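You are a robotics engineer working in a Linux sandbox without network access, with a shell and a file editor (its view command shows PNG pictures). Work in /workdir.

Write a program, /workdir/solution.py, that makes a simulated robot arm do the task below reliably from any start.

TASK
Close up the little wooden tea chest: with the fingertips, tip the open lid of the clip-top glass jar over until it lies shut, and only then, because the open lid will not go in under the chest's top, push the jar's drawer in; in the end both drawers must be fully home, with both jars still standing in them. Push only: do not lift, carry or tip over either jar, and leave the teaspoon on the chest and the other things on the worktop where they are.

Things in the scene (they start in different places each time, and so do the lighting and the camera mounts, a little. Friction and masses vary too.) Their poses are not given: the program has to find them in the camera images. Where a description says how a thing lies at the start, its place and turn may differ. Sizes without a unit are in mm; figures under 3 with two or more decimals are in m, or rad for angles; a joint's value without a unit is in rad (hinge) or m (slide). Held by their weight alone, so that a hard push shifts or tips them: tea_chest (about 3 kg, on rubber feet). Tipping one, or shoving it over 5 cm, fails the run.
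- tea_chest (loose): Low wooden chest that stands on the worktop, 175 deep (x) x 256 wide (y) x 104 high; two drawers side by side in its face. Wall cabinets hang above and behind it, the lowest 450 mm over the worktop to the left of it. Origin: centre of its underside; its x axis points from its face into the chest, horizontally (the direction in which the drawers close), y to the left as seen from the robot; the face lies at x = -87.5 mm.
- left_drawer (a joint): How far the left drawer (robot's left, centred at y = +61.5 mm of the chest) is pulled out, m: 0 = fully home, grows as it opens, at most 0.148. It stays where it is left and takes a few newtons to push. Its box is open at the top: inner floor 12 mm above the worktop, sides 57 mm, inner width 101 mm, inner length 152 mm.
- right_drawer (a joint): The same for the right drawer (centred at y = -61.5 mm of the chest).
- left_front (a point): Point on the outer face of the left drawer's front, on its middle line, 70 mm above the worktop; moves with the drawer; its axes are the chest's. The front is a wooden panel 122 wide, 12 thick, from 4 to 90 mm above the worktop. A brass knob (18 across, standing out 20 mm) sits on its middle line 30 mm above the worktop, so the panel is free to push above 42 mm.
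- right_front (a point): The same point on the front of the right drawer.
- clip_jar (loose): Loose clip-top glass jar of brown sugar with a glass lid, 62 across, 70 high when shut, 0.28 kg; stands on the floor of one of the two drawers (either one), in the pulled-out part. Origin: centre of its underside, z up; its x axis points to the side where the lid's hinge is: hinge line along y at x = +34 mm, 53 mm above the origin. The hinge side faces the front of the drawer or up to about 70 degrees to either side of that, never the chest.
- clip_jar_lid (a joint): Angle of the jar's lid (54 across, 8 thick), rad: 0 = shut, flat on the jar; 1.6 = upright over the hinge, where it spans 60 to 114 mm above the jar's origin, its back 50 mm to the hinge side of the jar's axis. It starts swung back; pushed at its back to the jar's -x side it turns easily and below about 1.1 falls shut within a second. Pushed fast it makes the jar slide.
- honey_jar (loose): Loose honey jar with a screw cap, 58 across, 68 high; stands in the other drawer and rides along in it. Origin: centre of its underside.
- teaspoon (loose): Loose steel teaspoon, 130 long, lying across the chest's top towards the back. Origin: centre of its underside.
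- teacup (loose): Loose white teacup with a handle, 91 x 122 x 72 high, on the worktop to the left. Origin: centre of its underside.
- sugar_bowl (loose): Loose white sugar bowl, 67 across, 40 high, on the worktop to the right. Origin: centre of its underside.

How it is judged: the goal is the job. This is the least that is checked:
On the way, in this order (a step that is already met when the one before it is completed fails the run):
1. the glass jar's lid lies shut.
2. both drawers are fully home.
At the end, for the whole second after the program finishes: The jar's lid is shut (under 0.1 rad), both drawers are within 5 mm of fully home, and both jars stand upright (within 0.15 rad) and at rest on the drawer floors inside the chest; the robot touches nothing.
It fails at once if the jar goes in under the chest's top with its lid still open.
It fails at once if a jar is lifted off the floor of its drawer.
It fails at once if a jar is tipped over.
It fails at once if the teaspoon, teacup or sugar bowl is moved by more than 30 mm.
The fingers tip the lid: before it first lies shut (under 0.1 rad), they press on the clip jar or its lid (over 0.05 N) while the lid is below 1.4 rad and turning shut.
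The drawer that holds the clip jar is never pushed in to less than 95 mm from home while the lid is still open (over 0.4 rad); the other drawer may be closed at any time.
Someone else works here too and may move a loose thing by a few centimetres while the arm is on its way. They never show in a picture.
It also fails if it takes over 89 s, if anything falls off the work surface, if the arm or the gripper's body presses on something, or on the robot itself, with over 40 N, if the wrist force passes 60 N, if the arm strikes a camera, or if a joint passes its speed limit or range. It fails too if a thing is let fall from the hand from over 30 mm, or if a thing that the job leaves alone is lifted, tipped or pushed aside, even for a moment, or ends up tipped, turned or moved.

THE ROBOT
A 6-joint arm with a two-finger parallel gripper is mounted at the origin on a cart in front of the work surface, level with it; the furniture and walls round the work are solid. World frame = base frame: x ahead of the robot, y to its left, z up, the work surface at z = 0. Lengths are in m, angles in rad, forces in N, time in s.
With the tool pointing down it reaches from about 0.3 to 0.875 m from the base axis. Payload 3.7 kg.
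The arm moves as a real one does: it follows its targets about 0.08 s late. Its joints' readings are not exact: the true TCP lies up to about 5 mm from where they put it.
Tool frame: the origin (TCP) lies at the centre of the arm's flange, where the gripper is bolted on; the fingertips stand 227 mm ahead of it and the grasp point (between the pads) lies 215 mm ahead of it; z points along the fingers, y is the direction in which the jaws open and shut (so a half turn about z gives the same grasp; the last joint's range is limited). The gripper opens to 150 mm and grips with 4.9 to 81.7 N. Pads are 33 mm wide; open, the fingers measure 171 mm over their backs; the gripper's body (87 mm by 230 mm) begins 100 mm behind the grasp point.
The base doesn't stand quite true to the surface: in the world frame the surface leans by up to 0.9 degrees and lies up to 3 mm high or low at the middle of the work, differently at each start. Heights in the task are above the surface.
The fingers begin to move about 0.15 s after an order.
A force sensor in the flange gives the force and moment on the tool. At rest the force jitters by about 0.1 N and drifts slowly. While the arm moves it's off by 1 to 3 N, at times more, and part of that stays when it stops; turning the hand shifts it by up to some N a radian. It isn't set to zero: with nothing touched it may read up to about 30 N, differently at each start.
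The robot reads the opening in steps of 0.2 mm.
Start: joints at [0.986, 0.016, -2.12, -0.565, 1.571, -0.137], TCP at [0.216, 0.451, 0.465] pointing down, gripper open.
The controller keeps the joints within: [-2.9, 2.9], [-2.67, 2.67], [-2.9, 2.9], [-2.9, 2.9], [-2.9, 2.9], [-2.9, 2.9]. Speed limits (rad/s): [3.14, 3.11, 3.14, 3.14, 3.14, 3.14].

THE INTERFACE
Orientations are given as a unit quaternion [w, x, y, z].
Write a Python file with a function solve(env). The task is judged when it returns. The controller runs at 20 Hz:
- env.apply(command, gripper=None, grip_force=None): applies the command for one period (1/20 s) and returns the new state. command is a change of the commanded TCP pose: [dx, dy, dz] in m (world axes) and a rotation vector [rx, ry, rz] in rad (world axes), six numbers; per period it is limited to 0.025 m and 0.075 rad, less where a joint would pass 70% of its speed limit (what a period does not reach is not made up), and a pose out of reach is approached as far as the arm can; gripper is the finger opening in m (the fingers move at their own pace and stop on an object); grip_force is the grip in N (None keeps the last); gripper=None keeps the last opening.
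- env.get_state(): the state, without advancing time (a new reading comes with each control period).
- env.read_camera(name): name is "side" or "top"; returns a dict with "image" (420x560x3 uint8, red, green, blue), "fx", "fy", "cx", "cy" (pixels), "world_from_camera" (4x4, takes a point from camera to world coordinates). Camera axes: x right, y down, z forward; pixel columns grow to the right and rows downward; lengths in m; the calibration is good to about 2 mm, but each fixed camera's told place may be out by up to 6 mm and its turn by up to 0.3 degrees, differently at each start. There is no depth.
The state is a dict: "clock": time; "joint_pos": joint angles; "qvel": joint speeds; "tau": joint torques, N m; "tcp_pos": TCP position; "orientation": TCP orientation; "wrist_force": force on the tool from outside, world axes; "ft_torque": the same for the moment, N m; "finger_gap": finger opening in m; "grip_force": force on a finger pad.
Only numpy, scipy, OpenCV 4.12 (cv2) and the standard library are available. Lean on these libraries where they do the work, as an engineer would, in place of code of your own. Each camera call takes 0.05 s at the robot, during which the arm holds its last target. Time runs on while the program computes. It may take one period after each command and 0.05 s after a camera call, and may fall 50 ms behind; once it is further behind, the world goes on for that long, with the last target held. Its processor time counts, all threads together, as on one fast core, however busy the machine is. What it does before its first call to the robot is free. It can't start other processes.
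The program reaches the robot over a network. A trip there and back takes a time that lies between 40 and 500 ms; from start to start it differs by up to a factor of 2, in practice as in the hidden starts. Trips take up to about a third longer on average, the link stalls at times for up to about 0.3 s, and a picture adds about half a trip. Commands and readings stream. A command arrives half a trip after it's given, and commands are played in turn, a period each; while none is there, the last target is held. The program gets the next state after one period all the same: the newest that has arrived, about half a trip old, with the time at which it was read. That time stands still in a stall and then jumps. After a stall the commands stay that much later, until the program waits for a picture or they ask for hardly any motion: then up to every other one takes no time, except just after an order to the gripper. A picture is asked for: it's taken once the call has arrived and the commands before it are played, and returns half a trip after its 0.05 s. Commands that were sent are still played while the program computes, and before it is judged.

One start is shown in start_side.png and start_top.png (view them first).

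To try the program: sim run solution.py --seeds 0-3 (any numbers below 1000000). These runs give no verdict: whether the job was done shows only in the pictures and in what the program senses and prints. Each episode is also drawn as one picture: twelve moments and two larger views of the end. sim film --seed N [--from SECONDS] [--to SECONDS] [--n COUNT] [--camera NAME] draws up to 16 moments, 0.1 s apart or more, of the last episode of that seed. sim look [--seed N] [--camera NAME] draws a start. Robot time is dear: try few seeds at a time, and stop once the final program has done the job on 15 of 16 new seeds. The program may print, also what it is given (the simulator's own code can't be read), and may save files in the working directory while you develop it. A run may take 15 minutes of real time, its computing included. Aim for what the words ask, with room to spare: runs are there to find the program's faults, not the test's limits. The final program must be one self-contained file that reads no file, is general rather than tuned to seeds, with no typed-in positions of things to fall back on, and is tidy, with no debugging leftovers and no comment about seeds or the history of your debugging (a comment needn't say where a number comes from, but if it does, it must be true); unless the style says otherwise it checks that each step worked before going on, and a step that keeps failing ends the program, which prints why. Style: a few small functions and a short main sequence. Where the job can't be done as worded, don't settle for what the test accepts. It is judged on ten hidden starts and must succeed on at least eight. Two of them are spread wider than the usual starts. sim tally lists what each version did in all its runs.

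View /workdir/start_side.png

View /workdir/start_top.png

```bash
cd /workdir; ls -la; sim --help; sim run --help; sim look --help; sim film --help; nproc; python3 -V
```

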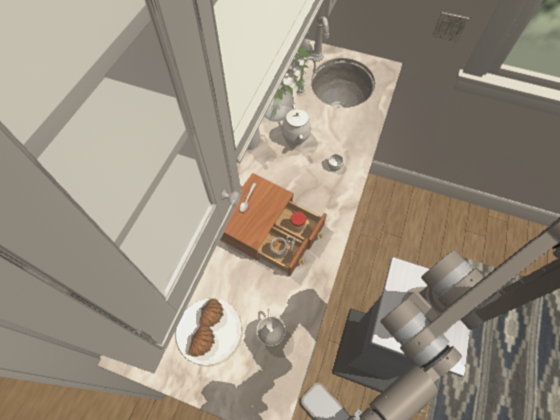

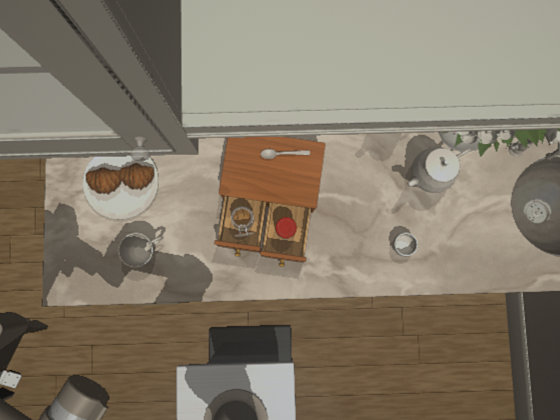

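```text
total 556
drwxr-xr-x  3 agent agent   4096 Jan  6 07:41 .
drwxr-xr-x 23 root  root    4096 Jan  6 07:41 ..
drwxr-xr-x  2 agent agent   4096 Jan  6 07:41 pics
-rw-r--r--  1 agent agent 291790 Jan  1  1970 start_side.png
-rw-r--r--  1 agent agent 261905 Jan  1  1970 start_top.png
usage: sim [-h] {run,look,film,tally} ...

positional arguments:
  {run,look,film,tally}

options:
  -h, --help            show this help message and exit
usage: sim run [-h] [--seeds SEEDS] [--film] program

positional arguments:
  program

options:
  -h, --help     show this help message and exit
  --seeds SEEDS
  --film
usage: sim look [-h] [--seed SEED] [--camera CAMERA]

options:
  -h, --help       show this help message and exit
  --seed SEED
  --camera CAMERA
usage: sim film [-h] [--seed SEED] [--from START] [--to STOP] [--n N]
                [--camera CAMERA]

options:
  -h, --help       show this help message and exit
  --seed SEED
  --from START
  --to STOP
  --n N
  --camera CAMERA
4
Python 3.13.15
```

```bash
cd /workdir; mkdir -p data; cat > grab.py <<'E'
import numpy as np, pickle, time, os
def solve(env):
    s=env.get_state(); print(s)
    d={c:env.read_camera(c) for c in ('side','top')}
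    for c in d: print(c,{k:v for k,v in d[c].items() if k!='image'})
    d['state']=s
    n=len(os.listdir('data'))
    pickle.dump(d,open(f'data/g{n}.pkl','wb'))
    for i in range(10): print(env.apply([0]*6)['clock'])
E
time sim run grab.py --seeds 0; ls data pics; sim look --seed 1; sim look --seed 1 --camera top; ls pics
```

```text
seed 0: ran (2.27 s)
  peaks (forces smoothed over 0.04 s; joint_speed as a share of its limit): {'wrist_N': 0.02, 'joint_speed': 0.0}
  printed:
    {'clock': 0.0, 'joint_pos': array([ 0.98619967,  0.01616691, -2.1204654 , -0.56427629,  1.57080527,
           -0.13680338]), 'qvel': array([ 9.62914070e-04, -2.93865290e-03, -2.09304453e-03, -6.92739341e-04,
           -2.11004239e-03,  5.82467662e-05]), 'tau': array([-3.05800153e-02, -2.11183367e+01,  1.67405381e+01, -4.78884744e+00,
           -2.02679494e-02,  1.11092179e-02]), 'tcp_pos': array([0.21635697, 0.450543  , 0.46477887]), 'orientation': array([ 3.17259924e-04,  8.46456312e-01,  5.32457608e-01, -7.12408915e-04]), 'wrist_force': array([ 2.50162114,  4.16335793, -6.93249471]), 'ft_torque': array([ 0.09687286, -0.13492868, -0.04462151]), 'grip_force': 0.0, 'finger_gap': 0.149919}
    side {'fx': 377.56258131839866, 'fy': 377.56258131839866, 'cx': 282.3925845235648, 'cy': 216.31276131688313, 'world_from_camera': array([[-0.95374305, -0.26017157,  0.15061522,  0.33773486],
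           [-0.30052702,  0.83780478, -0.45581429,  0.47676391],
           [-0.00759623, -0.47999365, -0.87723907,  1.25061548],
           [ 0.        ,  0.        ,  0.        ,  1.        ]])}
    top {'fx': 497.78497784247105, 'fy': 497.78497784247105, 'cx': 278.1022244827887, 'cy': 216.2399888597143, 'world_from_camera': array([[ 0.00263926, -0.99113667,  0.13281994,  0.38347087],
           [-0.99997663, -0.00177813,  0.00660164, -0.10570858],
           [-0.00630695, -0.13283426, -0.9911182 ,  1.39453933],
           [ 0.        ,  0.        ,  0.        ,  1.        ]])}
    0.4083
    0.4583
    0.5083
    0.5583
    0.6083
    0.6583
    0.7083
    0.7583
    0.8083
    0.8583
seed 0 drawn, picture: /workdir/pics/film_1_0.png
1 run
data:
g0.pkl

pics:
film_1_0.png
picture: /workdir/pics/look_1.png
picture: /workdir/pics/look_2.png
film_1_0.png
look_1.png
look_2.png

real	0m10.672s
user	0m0.023s
sys	0m0.007s
```

View /workdir/pics/film_1_0.png

View /workdir/pics/look_1.png

View /workdir/pics/look_2.png

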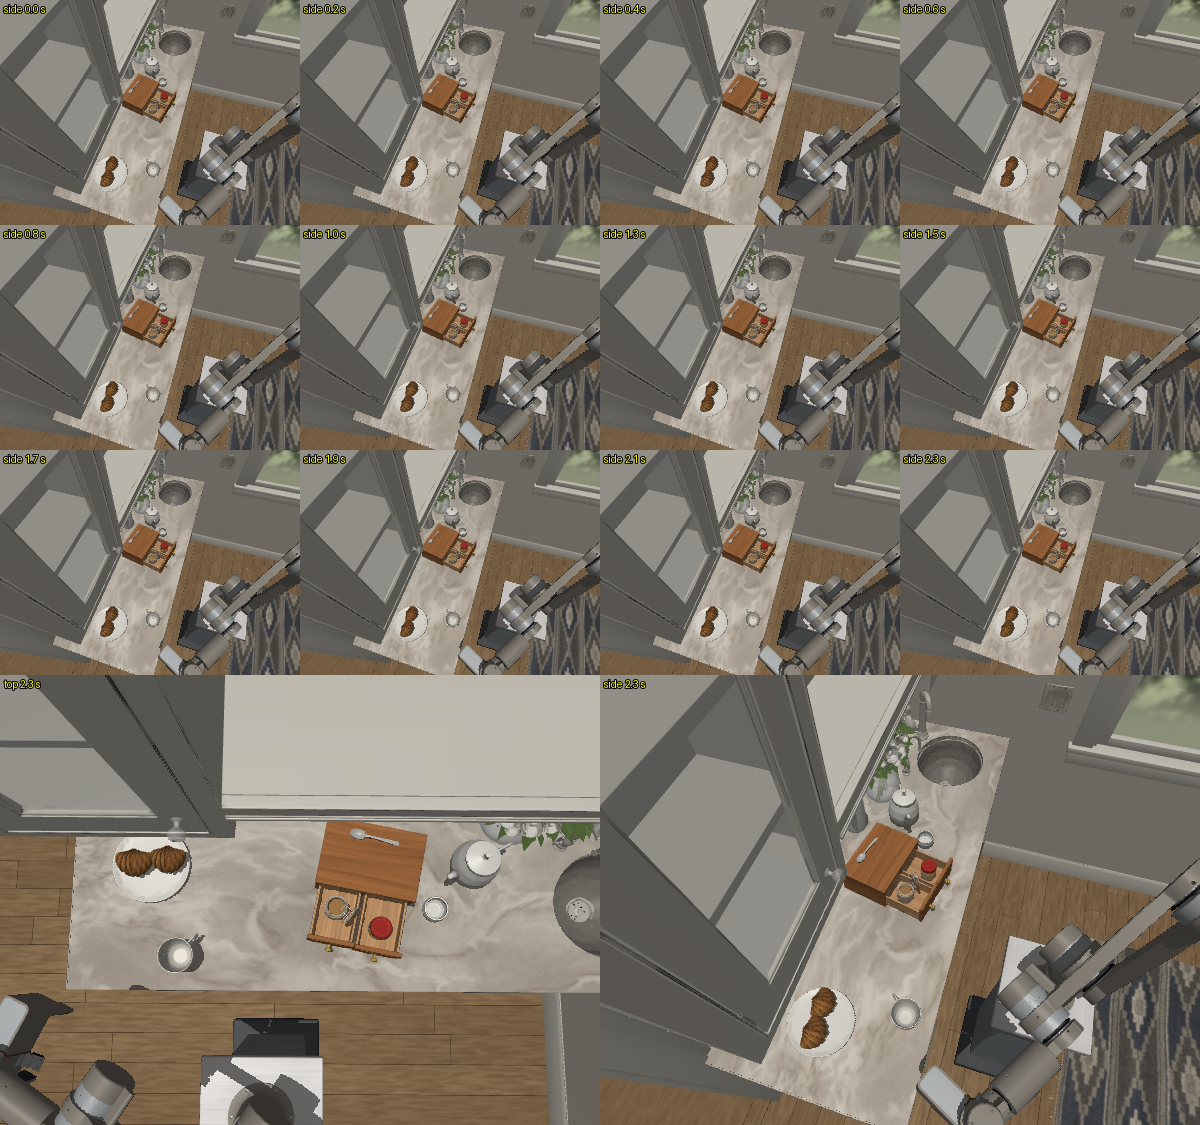

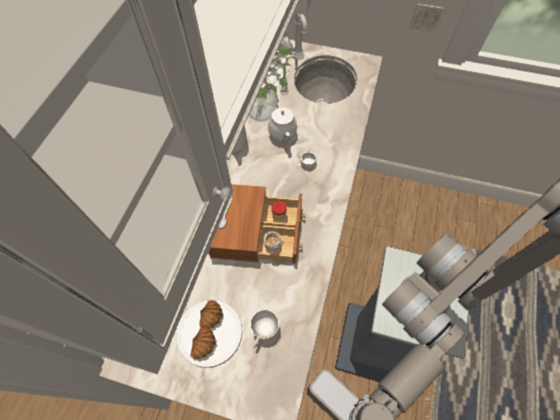

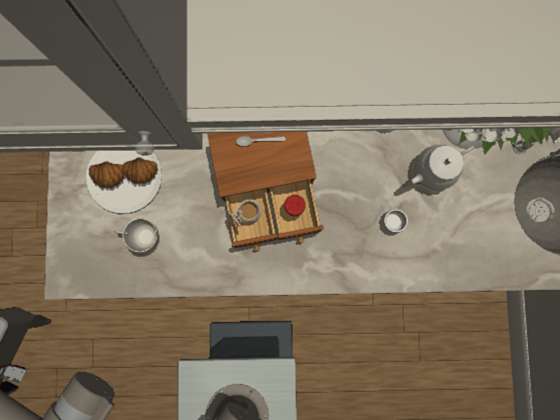

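```bash
cd /workdir; cat > grab.py <<'E'
import numpy as np, pickle, time, os
def solve(env):
    s=env.get_state()
    d={c:env.read_camera(c) for c in ('side','top')}
    d['top2']=env.read_camera('top')
    d['state']=s
    n=len(os.listdir('data'))
    pickle.dump(d,open(f'data/g{n}.pkl','wb'))
    print(n, env.apply([0]*6)['clock'])
E
for s in 1 2 3 4 5 6 7 8 9 10 11; do sim run grab.py --seeds $s | grep -v peaks| tr '\n' ' '; echo; done
cat > crops.py <<'E'
import pickle,cv2,numpy as np,sys
def proj(c,P):
    T=np.linalg.inv(c['world_from_camera']);q=np.asarray(P)@T[:3,:3].T+T[:3,3]
    return np.stack([c['fx']*q[...,0]/q[...,2]+c['cx'],c['fy']*q[...,1]/q[...,2]+c['cy']],-1)
for cam in('top','side'):
    t=[]
    for n in range(12):
        c=pickle.load(open(f'data/g{n}.pkl','rb'))[cam]
        im=c['image'];h=cv2.cvtColor(im,cv2.COLOR_RGB2HSV)
        m=((h[...,0]<13)&(h[...,1]>150)&(h[...,2]>70)).astype('u1')
        k,l,st,ce=cv2.connectedComponentsWithStats(m);i=1+st[1:,4].argmax();u,v=ce[i].astype(int)
        if cam=='top':v+=25
        else:u+=15
        t.append(cv2.resize(im[v-80:v+80,u-80:u+80,::-1],None,fx=3,fy=3,interpolation=cv2.INTER_CUBIC))
    cv2.imwrite(f'pics/c_{cam}.png',np.vstack([np.hstack(t[i:i+4]) for i in(0,4,8)]))
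d=pickle.load(open('data/g1.pkl','rb'));print(np.std(d['top']['image'].astype(float)-d['top2']['image']))
E
python3 crops.py
```

View /workdir/pics/c_top.png

View /workdir/pics/c_side.png

```text
seed 1: ran (2.04 s)   printed:     1 0.6333 seed 1 drawn, picture: /workdir/pics/film_2_1.png 1 run 
seed 2: ran (2.13 s)   printed:     2 0.7 seed 2 drawn, picture: /workdir/pics/film_3_2.png 1 run 
seed 3: ran (1.92 s)   printed:     3 0.5333 seed 3 drawn, picture: /workdir/pics/film_4_3.png 1 run 
seed 4: ran (1.86 s)   printed:     4 0.4833 seed 4 drawn, picture: /workdir/pics/film_5_4.png 1 run 
seed 5: ran (1.89 s)   printed:     5 0.5167 seed 5 drawn, picture: /workdir/pics/film_6_5.png 1 run 
seed 6: ran (2.1 s)   printed:     6 0.6833 seed 6 drawn, picture: /workdir/pics/film_7_6.png 1 run 
seed 7: ran (1.88 s)   printed:     7 0.5083 seed 7 drawn, picture: /workdir/pics/film_8_7.png 1 run 
seed 8: ran (1.91 s)   printed:     8 0.525 seed 8 drawn, picture: /workdir/pics/film_9_8.png 1 run 
seed 9: ran (1.9 s)   printed:     9 0.525 seed 9 drawn, picture: /workdir/pics/film_10_9.png 1 run 
seed 10: ran (1.98 s)   printed:     10 0.5833 seed 10 drawn, picture: /workdir/pics/film_11_10.png 1 run 
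seed 11: ran (1.84 s)   printed:     11 0.475 seed 11 drawn, picture: /workdir/pics/film_12_11.png 1 run 
0.8240655585718589
```

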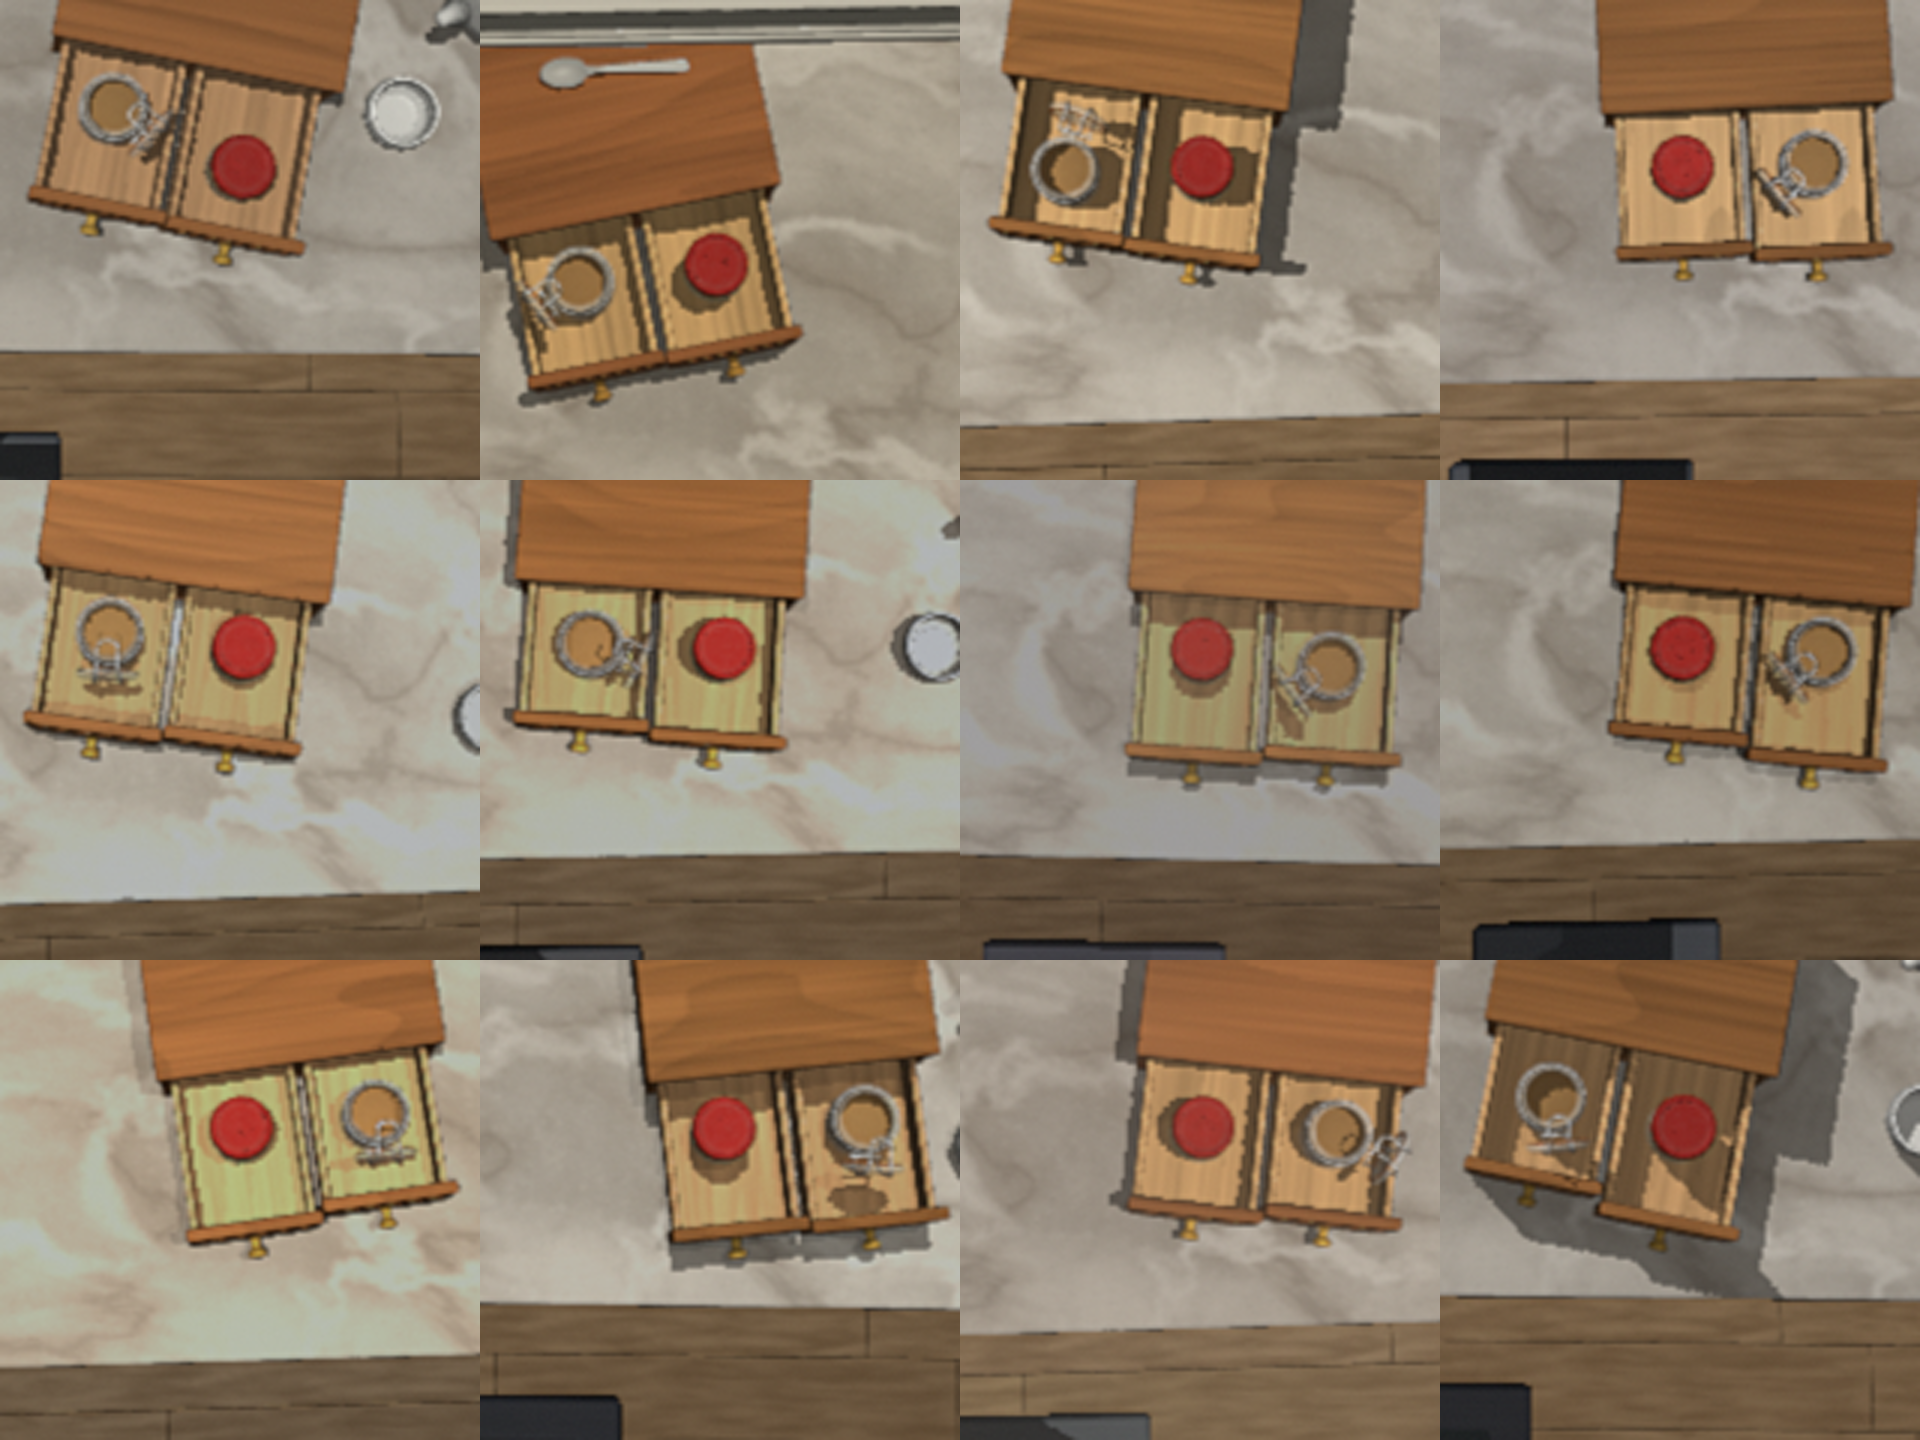

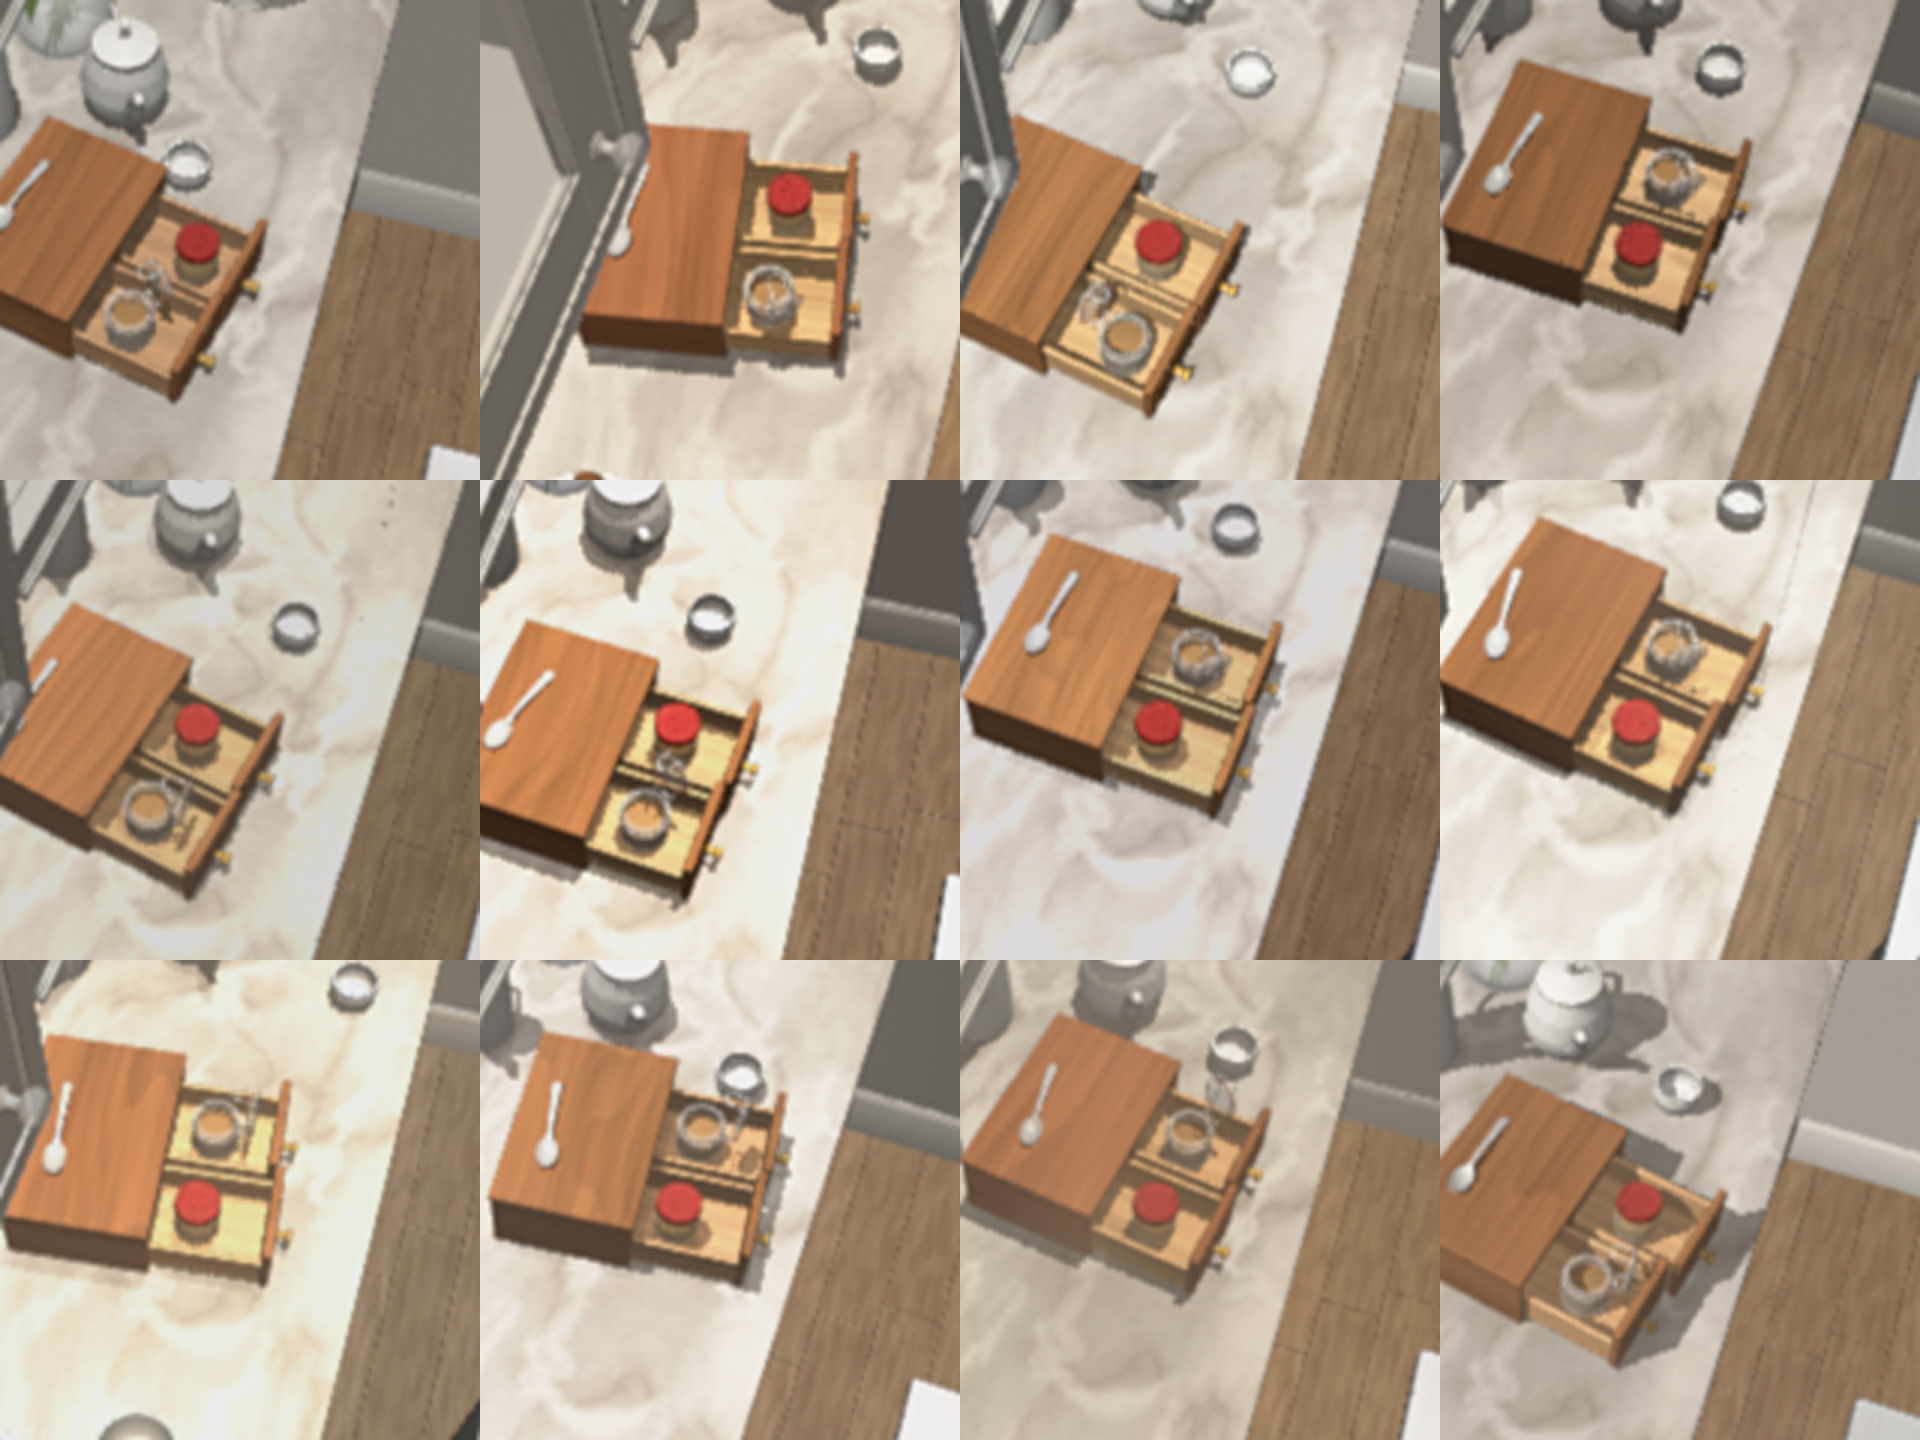

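```bash
cd /workdir; cat > crops2.py <<'E'
import pickle,cv2,numpy as np,sys
top=[(115,108),(580,283),(1065,172),(1812,163),(110,632),(590,645),(1330,665),(1820,652),(375,1112),(863,1120),(1338,1133),(1550,1097)]
side=[(130,315),(770,292),(1127,340),(1670,175),(148,805),(645,817),(1197,655),(1672,648),(216,1125),(702,1128),(1190,1132),(1586,1277)]
for cam,pts in(('top',top),('side',side)):
    t=[]
    for n in range(12):
        c=pickle.load(open(f'data/g{n}.pkl','rb'))[cam]
        im=c['image'];h=cv2.cvtColor(im,cv2.COLOR_RGB2HSV)
        m=((h[...,0]<13)&(h[...,1]>150)&(h[...,2]>70)).astype('u1')
        k,l,st,ce=cv2.connectedComponentsWithStats(m);i=1+st[1:,4].argmax();u,v=ce[i].astype(int)
        if cam=='top':v+=25
        else:u+=15
        u=u-80+(pts[n][0]%480)//3;v=v-80+(pts[n][1]%480)//3
        t.append(cv2.resize(im[v-30:v+30,u-30:u+30,::-1],None,fx=8,fy=8,interpolation=cv2.INTER_CUBIC))
    cv2.imwrite(f'pics/c_{cam}.png',np.vstack([np.hstack(t[i:i+4]) for i in(0,4,8)]))
E
python3 crops2.py
```

View /workdir/pics/c_top.png

View /workdir/pics/c_side.png

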